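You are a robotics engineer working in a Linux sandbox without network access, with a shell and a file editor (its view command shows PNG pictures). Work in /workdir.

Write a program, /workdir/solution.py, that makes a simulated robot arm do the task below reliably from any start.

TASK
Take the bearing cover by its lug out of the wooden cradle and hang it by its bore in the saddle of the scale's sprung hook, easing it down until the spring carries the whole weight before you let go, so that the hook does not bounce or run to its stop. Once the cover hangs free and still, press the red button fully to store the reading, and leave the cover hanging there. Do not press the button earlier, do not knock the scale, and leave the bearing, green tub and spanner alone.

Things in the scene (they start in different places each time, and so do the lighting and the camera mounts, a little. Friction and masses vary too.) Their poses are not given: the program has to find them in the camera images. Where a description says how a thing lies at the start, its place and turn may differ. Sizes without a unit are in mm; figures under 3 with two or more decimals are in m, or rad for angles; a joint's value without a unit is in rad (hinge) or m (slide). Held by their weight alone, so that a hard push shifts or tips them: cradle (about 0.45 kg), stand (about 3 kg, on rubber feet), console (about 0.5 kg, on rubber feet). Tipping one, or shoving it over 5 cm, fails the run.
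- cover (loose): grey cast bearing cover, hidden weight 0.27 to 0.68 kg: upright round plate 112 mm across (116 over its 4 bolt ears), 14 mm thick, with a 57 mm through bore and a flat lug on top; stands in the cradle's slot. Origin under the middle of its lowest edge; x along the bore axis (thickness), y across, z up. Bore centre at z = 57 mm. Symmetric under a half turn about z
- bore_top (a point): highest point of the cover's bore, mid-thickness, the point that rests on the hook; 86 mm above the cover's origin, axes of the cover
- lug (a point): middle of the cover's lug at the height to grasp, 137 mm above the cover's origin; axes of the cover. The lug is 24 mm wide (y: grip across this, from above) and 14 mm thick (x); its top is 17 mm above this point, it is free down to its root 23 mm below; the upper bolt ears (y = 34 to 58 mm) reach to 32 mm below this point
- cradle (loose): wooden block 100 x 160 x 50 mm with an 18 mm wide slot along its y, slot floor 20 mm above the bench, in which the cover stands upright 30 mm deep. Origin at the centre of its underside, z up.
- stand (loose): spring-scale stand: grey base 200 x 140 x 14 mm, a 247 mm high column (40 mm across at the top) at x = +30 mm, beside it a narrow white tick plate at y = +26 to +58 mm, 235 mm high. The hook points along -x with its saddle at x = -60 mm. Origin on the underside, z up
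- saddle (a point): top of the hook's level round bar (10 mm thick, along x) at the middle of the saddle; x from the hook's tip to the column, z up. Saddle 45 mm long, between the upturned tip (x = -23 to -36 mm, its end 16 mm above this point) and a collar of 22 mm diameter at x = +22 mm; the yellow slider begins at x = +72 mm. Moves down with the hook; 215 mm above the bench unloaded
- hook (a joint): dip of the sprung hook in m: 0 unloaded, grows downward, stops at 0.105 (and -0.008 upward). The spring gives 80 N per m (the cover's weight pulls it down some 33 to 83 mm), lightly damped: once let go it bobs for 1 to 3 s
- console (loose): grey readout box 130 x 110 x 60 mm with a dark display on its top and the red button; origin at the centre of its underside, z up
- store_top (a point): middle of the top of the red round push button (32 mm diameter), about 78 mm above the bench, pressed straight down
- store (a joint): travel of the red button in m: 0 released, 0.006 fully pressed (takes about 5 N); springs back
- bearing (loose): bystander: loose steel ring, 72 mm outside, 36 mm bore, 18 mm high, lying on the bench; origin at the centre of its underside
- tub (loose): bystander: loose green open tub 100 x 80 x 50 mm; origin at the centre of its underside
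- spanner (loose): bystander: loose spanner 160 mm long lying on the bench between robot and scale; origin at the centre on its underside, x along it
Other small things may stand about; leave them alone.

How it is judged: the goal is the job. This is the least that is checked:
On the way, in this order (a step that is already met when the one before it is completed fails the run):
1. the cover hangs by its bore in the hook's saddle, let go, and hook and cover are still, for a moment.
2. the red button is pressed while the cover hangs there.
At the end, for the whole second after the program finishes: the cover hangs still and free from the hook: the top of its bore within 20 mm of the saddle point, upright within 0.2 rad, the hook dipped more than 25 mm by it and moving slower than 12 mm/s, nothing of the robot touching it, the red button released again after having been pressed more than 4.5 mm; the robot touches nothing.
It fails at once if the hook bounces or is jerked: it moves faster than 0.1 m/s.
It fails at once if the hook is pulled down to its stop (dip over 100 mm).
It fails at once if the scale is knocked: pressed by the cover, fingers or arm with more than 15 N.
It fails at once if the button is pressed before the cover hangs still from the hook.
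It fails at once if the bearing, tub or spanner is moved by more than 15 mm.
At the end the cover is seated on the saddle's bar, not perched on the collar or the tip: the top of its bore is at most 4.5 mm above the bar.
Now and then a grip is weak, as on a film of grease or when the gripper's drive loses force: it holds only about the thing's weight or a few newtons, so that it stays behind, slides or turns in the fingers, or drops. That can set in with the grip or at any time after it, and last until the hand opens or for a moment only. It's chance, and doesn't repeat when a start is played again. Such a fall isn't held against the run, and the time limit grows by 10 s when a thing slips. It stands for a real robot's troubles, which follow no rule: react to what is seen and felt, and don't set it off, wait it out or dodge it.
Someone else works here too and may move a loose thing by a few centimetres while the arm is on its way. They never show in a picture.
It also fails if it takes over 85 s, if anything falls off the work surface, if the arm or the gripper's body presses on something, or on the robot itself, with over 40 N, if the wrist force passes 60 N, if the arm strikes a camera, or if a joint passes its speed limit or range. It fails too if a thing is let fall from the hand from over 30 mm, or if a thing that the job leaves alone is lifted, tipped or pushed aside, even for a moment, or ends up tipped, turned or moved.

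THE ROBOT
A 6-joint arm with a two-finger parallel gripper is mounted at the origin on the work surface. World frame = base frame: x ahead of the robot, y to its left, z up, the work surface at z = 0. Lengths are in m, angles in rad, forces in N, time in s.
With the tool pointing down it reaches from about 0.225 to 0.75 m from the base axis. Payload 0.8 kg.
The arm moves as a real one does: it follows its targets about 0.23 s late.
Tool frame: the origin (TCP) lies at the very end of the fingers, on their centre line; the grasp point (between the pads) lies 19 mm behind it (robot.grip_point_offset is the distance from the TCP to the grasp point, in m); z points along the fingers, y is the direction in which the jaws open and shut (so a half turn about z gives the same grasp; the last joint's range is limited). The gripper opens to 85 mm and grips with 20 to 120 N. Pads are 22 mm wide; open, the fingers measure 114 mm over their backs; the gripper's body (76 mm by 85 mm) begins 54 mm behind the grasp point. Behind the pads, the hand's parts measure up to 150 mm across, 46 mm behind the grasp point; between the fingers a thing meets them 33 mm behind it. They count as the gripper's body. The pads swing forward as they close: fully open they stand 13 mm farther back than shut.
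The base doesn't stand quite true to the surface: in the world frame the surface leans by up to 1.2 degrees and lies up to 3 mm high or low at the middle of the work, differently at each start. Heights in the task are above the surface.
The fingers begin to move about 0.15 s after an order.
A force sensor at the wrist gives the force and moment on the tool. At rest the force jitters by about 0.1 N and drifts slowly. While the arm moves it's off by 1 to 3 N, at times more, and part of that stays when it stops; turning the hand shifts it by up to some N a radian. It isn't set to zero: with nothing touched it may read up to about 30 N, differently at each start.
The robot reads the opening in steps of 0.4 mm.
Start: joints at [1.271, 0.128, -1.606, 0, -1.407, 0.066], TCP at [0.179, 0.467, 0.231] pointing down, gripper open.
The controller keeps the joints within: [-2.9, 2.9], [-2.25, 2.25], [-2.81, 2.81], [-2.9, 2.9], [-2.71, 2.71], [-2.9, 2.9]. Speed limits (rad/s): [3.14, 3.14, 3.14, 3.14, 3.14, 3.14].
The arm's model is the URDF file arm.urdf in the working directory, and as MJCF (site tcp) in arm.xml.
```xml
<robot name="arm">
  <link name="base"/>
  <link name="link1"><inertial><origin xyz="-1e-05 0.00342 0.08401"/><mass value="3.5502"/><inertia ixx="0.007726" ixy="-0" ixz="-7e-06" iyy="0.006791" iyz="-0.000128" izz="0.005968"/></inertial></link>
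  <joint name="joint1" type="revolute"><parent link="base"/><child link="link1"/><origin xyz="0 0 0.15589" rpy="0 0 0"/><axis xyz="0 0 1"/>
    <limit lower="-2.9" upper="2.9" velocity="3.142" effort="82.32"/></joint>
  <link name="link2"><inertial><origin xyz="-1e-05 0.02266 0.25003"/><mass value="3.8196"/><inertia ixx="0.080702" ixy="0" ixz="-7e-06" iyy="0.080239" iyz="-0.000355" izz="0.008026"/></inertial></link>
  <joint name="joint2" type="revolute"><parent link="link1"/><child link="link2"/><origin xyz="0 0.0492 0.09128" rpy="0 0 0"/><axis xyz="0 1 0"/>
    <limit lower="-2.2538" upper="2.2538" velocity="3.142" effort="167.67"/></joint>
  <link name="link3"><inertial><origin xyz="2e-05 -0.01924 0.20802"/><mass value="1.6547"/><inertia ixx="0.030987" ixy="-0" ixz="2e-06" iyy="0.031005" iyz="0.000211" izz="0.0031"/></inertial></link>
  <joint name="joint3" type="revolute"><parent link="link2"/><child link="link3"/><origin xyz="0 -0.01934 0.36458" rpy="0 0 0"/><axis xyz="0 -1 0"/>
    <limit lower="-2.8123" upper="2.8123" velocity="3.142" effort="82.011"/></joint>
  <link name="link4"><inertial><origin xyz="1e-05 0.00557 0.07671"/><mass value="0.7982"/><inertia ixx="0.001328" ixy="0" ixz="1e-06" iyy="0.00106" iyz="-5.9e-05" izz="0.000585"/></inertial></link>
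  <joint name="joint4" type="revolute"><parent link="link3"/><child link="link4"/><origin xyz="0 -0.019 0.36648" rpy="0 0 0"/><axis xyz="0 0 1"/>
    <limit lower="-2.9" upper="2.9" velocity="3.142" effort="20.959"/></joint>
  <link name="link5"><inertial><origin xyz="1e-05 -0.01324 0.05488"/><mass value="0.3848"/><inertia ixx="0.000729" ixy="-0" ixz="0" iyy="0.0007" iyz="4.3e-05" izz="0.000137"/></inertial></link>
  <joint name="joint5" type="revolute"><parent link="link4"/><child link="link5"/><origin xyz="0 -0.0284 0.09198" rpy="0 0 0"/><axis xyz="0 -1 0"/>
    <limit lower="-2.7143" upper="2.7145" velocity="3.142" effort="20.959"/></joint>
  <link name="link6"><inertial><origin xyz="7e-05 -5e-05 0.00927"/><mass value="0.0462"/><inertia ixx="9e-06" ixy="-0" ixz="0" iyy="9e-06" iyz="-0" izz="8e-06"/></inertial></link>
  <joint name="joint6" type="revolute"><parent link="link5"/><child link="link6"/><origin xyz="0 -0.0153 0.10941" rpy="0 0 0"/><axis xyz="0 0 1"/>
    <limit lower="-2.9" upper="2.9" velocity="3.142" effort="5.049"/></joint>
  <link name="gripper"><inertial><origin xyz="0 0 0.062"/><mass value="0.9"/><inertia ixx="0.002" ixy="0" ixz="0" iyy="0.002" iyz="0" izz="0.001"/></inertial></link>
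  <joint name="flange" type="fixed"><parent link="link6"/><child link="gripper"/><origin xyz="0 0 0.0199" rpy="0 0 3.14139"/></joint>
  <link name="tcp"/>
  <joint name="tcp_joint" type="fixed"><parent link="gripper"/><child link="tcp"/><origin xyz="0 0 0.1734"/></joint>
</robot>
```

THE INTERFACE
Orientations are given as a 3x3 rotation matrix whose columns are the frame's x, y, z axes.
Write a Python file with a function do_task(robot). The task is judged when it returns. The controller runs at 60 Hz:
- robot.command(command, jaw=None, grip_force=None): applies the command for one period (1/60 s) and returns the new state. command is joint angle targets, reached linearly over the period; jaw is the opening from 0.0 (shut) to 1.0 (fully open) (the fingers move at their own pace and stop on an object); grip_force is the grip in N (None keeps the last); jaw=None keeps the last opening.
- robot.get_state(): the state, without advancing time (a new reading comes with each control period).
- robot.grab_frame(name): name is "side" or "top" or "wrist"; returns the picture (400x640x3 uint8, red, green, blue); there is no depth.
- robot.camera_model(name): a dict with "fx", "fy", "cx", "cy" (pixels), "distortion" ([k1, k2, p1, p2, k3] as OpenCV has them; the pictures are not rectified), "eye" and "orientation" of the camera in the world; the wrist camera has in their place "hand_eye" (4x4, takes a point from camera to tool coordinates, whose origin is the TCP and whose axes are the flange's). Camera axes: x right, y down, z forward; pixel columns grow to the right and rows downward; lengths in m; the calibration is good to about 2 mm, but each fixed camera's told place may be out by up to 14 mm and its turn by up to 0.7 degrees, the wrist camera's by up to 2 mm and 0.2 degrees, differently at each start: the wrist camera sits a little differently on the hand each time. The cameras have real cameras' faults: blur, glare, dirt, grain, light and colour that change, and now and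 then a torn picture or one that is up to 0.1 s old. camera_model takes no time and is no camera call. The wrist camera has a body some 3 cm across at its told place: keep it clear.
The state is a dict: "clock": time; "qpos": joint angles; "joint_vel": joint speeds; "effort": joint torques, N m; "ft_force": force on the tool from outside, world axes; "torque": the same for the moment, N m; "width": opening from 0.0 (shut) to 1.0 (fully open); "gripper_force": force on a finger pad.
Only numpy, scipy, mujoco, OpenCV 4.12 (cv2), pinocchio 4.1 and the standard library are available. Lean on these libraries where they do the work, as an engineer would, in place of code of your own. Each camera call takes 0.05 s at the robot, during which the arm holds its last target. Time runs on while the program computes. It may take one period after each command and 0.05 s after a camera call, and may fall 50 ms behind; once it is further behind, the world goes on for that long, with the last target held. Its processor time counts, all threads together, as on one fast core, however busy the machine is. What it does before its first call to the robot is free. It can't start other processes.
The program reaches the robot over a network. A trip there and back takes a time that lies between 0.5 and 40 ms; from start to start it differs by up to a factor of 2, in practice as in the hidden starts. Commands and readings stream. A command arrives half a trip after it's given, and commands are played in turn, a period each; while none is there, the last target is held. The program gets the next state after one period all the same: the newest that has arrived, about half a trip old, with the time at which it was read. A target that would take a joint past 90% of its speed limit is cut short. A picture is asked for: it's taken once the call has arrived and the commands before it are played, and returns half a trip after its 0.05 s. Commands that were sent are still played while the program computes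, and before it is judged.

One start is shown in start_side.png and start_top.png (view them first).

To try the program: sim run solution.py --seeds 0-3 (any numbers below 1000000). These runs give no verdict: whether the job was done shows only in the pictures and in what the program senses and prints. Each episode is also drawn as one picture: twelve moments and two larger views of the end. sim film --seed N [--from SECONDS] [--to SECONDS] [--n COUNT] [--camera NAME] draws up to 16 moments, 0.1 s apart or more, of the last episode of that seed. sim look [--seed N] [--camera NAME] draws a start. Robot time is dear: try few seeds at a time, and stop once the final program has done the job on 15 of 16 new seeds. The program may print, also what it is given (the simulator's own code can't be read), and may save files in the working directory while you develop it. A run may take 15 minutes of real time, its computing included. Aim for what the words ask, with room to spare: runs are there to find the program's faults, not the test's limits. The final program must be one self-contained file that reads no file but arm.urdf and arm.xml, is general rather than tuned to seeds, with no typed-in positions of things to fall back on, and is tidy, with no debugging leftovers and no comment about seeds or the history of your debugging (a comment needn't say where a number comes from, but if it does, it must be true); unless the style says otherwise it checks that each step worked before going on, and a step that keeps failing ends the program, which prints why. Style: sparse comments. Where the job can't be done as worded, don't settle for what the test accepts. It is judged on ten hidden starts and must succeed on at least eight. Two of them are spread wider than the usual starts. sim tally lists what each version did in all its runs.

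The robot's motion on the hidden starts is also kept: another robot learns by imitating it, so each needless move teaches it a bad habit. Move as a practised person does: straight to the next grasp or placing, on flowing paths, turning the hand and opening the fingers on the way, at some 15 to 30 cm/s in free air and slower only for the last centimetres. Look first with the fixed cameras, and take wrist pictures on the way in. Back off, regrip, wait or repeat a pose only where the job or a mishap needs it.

View /workdir/start_side.png

View /workdir/start_top.png

```bash
cd /workdir; ls -la; cat arm.xml; sim --help; nproc; python -V
```

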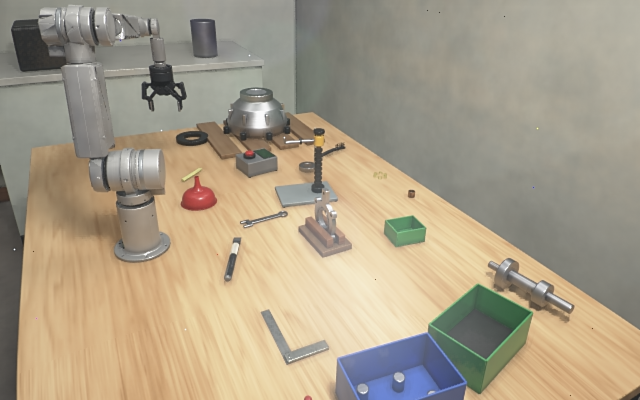

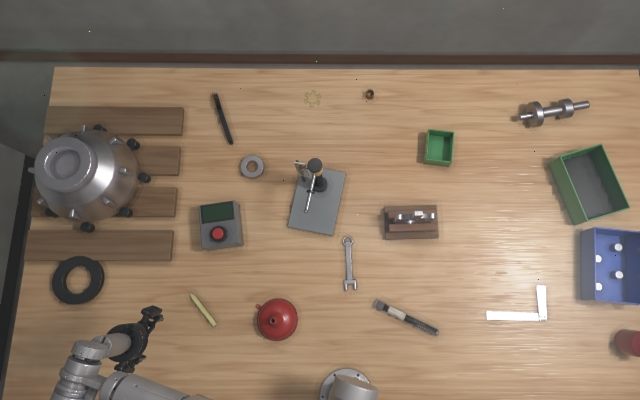

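```text
total 544
drwxr-xr-x  3 agent agent   4096 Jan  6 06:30 .
drwxr-xr-x 23 root  root    4096 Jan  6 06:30 ..
-rw-r--r--  1 agent agent   3029 Jan  1  1970 arm.urdf
-rw-r--r--  1 agent agent   2066 Jan  1  1970 arm.xml
drwxr-xr-x  2 agent agent   4096 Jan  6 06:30 pics
-rw-r--r--  1 agent agent 284401 Jan  1  1970 start_side.png
-rw-r--r--  1 agent agent 248819 Jan  1  1970 start_top.png
<mujoco model="arm">
  <compiler angle="radian" eulerseq="XYZ"/>
  <worldbody>
    <body name="link1" pos="0 0 0.15589" euler="0 0 0">
      <joint name="joint1" axis="0 0 1" range="-2.9 2.9" armature="1.72"/>
      <inertial pos="-1e-05 0.00342 0.08401" mass="3.5502" fullinertia="0.007726 0.006791 0.005968 -0 -7e-06 -0.000128"/>
      <body name="link2" pos="0 0.0492 0.09128" euler="0 0 0">
        <joint name="joint2" axis="0 1 0" range="-2.2538 2.2538" armature="4.19"/>
        <inertial pos="-1e-05 0.02266 0.25003" mass="3.8196" fullinertia="0.080702 0.080239 0.008026 0 -7e-06 -0.000355"/>
        <body name="link3" pos="0 -0.01934 0.36458" euler="0 0 0">
          <joint name="joint3" axis="0 -1 0" range="-2.8123 2.8123" armature="1.53"/>
          <inertial pos="2e-05 -0.01924 0.20802" mass="1.6547" fullinertia="0.030987 0.031005 0.0031 -0 2e-06 0.000211"/>
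          <body name="link4" pos="0 -0.019 0.36648" euler="0 0 0">
            <joint name="joint4" axis="0 0 1" range="-2.9 2.9" armature="0.281"/>
            <inertial pos="1e-05 0.00557 0.07671" mass="0.7982" fullinertia="0.001328 0.00106 0.000585 0 1e-06 -5.9e-05"/>
            <body name="link5" pos="0 -0.0284 0.09198" euler="0 0 0">
              <joint name="joint5" axis="0 -1 0" range="-2.7143 2.7145" armature="0.278"/>
              <inertial pos="1e-05 -0.01324 0.05488" mass="0.3848" fullinertia="0.000729 0.0007 0.000137 -0 0 4.3e-05"/>
              <body name="link6" pos="0 -0.0153 0.10941" euler="0 0 0">
                <joint name="joint6" axis="0 0 1" range="-2.9 2.9" armature="0.0121"/>
                <inertial pos="7e-05 -5e-05 0.00927" mass="0.0462" fullinertia="9e-06 9e-06 8e-06 -0 0 -0"/>
                <body name="gripper" pos="0 0 0.0199" euler="0 0 3.14139">
                  <inertial pos="0 0 0.062" mass="0.9" diaginertia="0.002 0.002 0.001"/>
                  <site name="tcp" pos="0 0 0.1734"/>
                </body>
              </body>
            </body>
          </body>
        </body>
      </body>
    </body>
  </worldbody>
</mujoco>usage: sim [-h] {run,look,film,tally} ...

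positional arguments:
  {run,look,film,tally}

options:
  -h, --help            show this help message and exit
4
Python 3.13.15
```

```bash
cd /workdir; for c in run look film tally; do sim $c --help; done; ls pics; sim look --seed 1; sim look --seed 2 --camera wrist; ls pics; python -c "import matplotlib" ; pip list 2>/dev/null
```

```text
usage: sim run [-h] [--seeds SEEDS] [--film] program

positional arguments:
  program

options:
  -h, --help     show this help message and exit
  --seeds SEEDS
  --film
usage: sim look [-h] [--seed SEED] [--camera CAMERA]

options:
  -h, --help       show this help message and exit
  --seed SEED
  --camera CAMERA
usage: sim film [-h] [--seed SEED] [--from START] [--to STOP] [--n N]
                [--camera CAMERA]

options:
  -h, --help       show this help message and exit
  --seed SEED
  --from START
  --to STOP
  --n N
  --camera CAMERA
usage: sim tally [-h] [program]

positional arguments:
  program

options:
  -h, --help  show this help message and exit
picture: /workdir/pics/look_1.png
picture: /workdir/pics/look_2.png
look_1.png
look_2.png
Traceback (most recent call last):
  File "<string>", line 1, in <module>
    import matplotlib
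ModuleNotFoundError: No module named 'matplotlib'
```

View /workdir/pics/look_1.png

View /workdir/pics/look_2.png

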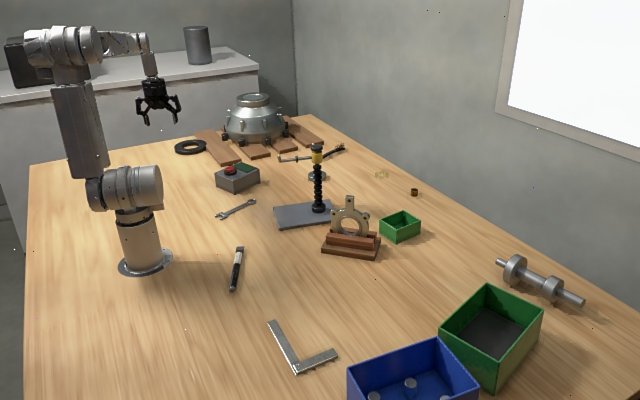

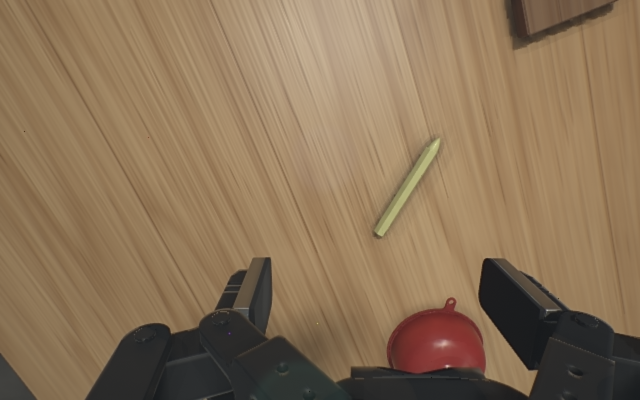

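```bash
cd /workdir; mkdir -p dev data; cat > dev/grab.py <<'E'
import numpy as np, pickle, time, os
def do_task(robot):
    d={'cam':{n:robot.camera_model(n) for n in('side','top','wrist')},'st':robot.get_state()}
    d['img']={n:robot.grab_frame(n) for n in('side','top','wrist')}
    d['img2']={n:robot.grab_frame(n) for n in('side','top')}
    k=len([f for f in os.listdir('data') if f.startswith('g')])
    pickle.dump(d,open(f'data/g{time.time_ns()}.pkl','wb'))
    print(d['cam'],d['st'],robot.grip_point_offset,[a for a in dir(robot) if a[0]!='_'])
E
sim run dev/grab.py --seeds 0-1; ls data pics
```

```text
seed 0: ran (1.62 s)
  peaks (forces smoothed over 0.04 s; joint_speed as a share of its limit): {'wrist_N': 0.02, 'joint_speed': 0.0}
  printed:
    {'side': {'fx': 474.3, 'fy': 474.3, 'cx': 326.2, 'cy': 172.1, 'distortion': array([ 0.16, -0.22,  0.  ,  0.  ,  0.  ]), 'eye': array([-0.0607714 , -1.28553713,  0.7792692 ]), 'orientation': array([[ 0.88872872, -0.19202155,  0.41627993],
           [-0.45841893, -0.36500911,  0.81032119],
           [-0.00365317, -0.91098632, -0.41242039]])}, 'top': {'fx': 489.2, 'fy': 489.2, 'cx': 350.7, 'cy': 183.2, 'distortion': array([0.0271, 0.    , 0.    , 0.    , 0.    ]), 'eye': array([ 0.28542161, -0.04387579,  1.46417559]), 'orientation': array([[-0.0270735 , -0.97405377,  0.22469153],
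           [-0.99953588,  0.02951844,  0.00752859],
           [-0.01396579, -0.22438343, -0.97440086]])}, 'wrist': {'fx': 352.44444444444446, 'fy': 352.44444444444446, 'cx': 319.16666666666663, 'cy': 194.38888888888889, 'distortion': array([0.0232, 0.    , 0.    , 0.    , 0.    ]), 'hand_eye': array([[ 4.09554753e-04, -9.58618724e-01, -2.84692773e-01,
             7.37502781e-02],
           [ 9.99999755e-01,  2.31126262e-04,  6.60335309e-04,
            -2.26608203e-02],
           [-5.67209815e-04, -2.84692974e-01,  9.58618584e-01,
            -1.41977242e-01],
           [ 0.00000000e+00,  0.00000000e+00,  0.00000000e+00,
             1.00000000e+00]])}} {'clock': 0.0, 'qpos': array([ 1.27070090e+00,  1.28227809e-01, -1.60642376e+00,  1.43488668e-04,
           -1.40698558e+00,  6.58961946e-02]), 'joint_vel': array([ 6.19033119e-04, -6.37843570e-04, -1.55723202e-03, -7.83048928e-04,
           -3.31971464e-04,  8.32193380e-06]), 'effort': array([-7.06598644e-03, -1.78851678e+01,  1.38534388e+01, -5.57953641e-01,
           -2.99754894e-02,  1.34523498e-02]), 'ft_force': array([  9.11783506,  17.67191919, -29.60986899]), 'torque': array([ 0.43166188, -0.53979055, -0.18839589]), 'gripper_force': 0.0, 'width': 0.9985714285714286} 0.0187 ['Unreachable', 'camera_model', 'command', 'get_state', 'grab_frame', 'grip_point_offset']
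seed 1: ran (1.62 s)
  peaks (forces smoothed over 0.04 s; joint_speed as a share of its limit): {'wrist_N': 0.01, 'joint_speed': 0.0}
  printed:
    {'side': {'fx': 474.3, 'fy': 474.3, 'cx': 326.2, 'cy': 172.1, 'distortion': array([ 0.16, -0.22,  0.  ,  0.  ,  0.  ]), 'eye': array([-0.04780342, -1.26239923,  0.8175045 ]), 'orientation': array([[ 0.87907061, -0.24211874,  0.41062559],
           [-0.4749321 , -0.3709024 ,  0.79804192],
           [-0.04091888, -0.89655447, -0.44103937]])}, 'top': {'fx': 489.2, 'fy': 489.2, 'cx': 350.7, 'cy': 183.2, 'distortion': array([0.0271, 0.    , 0.    , 0.    , 0.    ]), 'eye': array([ 0.28201184, -0.01236313,  1.48126464]), 'orientation': array([[-0.03553808, -0.97579153,  0.21579606],
           [-0.99927798,  0.03760001,  0.00545584],
           [-0.0134377 , -0.21544636, -0.97642321]])}, 'wrist': {'fx': 352.44444444444446, 'fy': 352.44444444444446, 'cx': 319.16666666666663, 'cy': 194.38888888888889, 'distortion': array([0.0232, 0.    , 0.    , 0.    , 0.    ]), 'hand_eye': array([[ 4.09554753e-04, -9.58618724e-01, -2.84692773e-01,
             7.37504027e-02],
           [ 9.99999755e-01,  2.31126262e-04,  6.60335309e-04,
            -2.26619651e-02],
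           [-5.67209815e-04, -2.84692974e-01,  9.58618584e-01,
            -1.41977442e-01],
           [ 0.00000000e+00,  0.00000000e+00,  0.00000000e+00,
             1.00000000e+00]])}} {'clock': 0.0, 'qpos': array([ 1.27071785e+00,  1.28229999e-01, -1.60642518e+00,  1.51553051e-04,
           -1.40699411e+00,  6.59009329e-02]), 'joint_vel': array([-3.78554911e-04, -5.35927707e-05, -1.49380309e-03,  2.38018831e-04,
            1.51280105e-03,  3.66876329e-04]), 'effort': array([ -0.23249461, -17.61403421,  13.93446283,  -0.57777231,
             0.03872821,   0.03124   ]), 'ft_force': array([  2.67237542, -16.74203341,  -7.63246883]), 'torque': array([-0.17856457,  0.06930965, -0.20267665]), 'gripper_force': 0.0, 'width': 0.9985714285714286} 0.0187 ['Unreachable', 'camera_model', 'command', 'get_state', 'grab_frame', 'grip_point_offset']
2 run
data:
g1799217076334498300.pkl
g1799217077746662458.pkl

pics:
look_1.png
look_2.png
```

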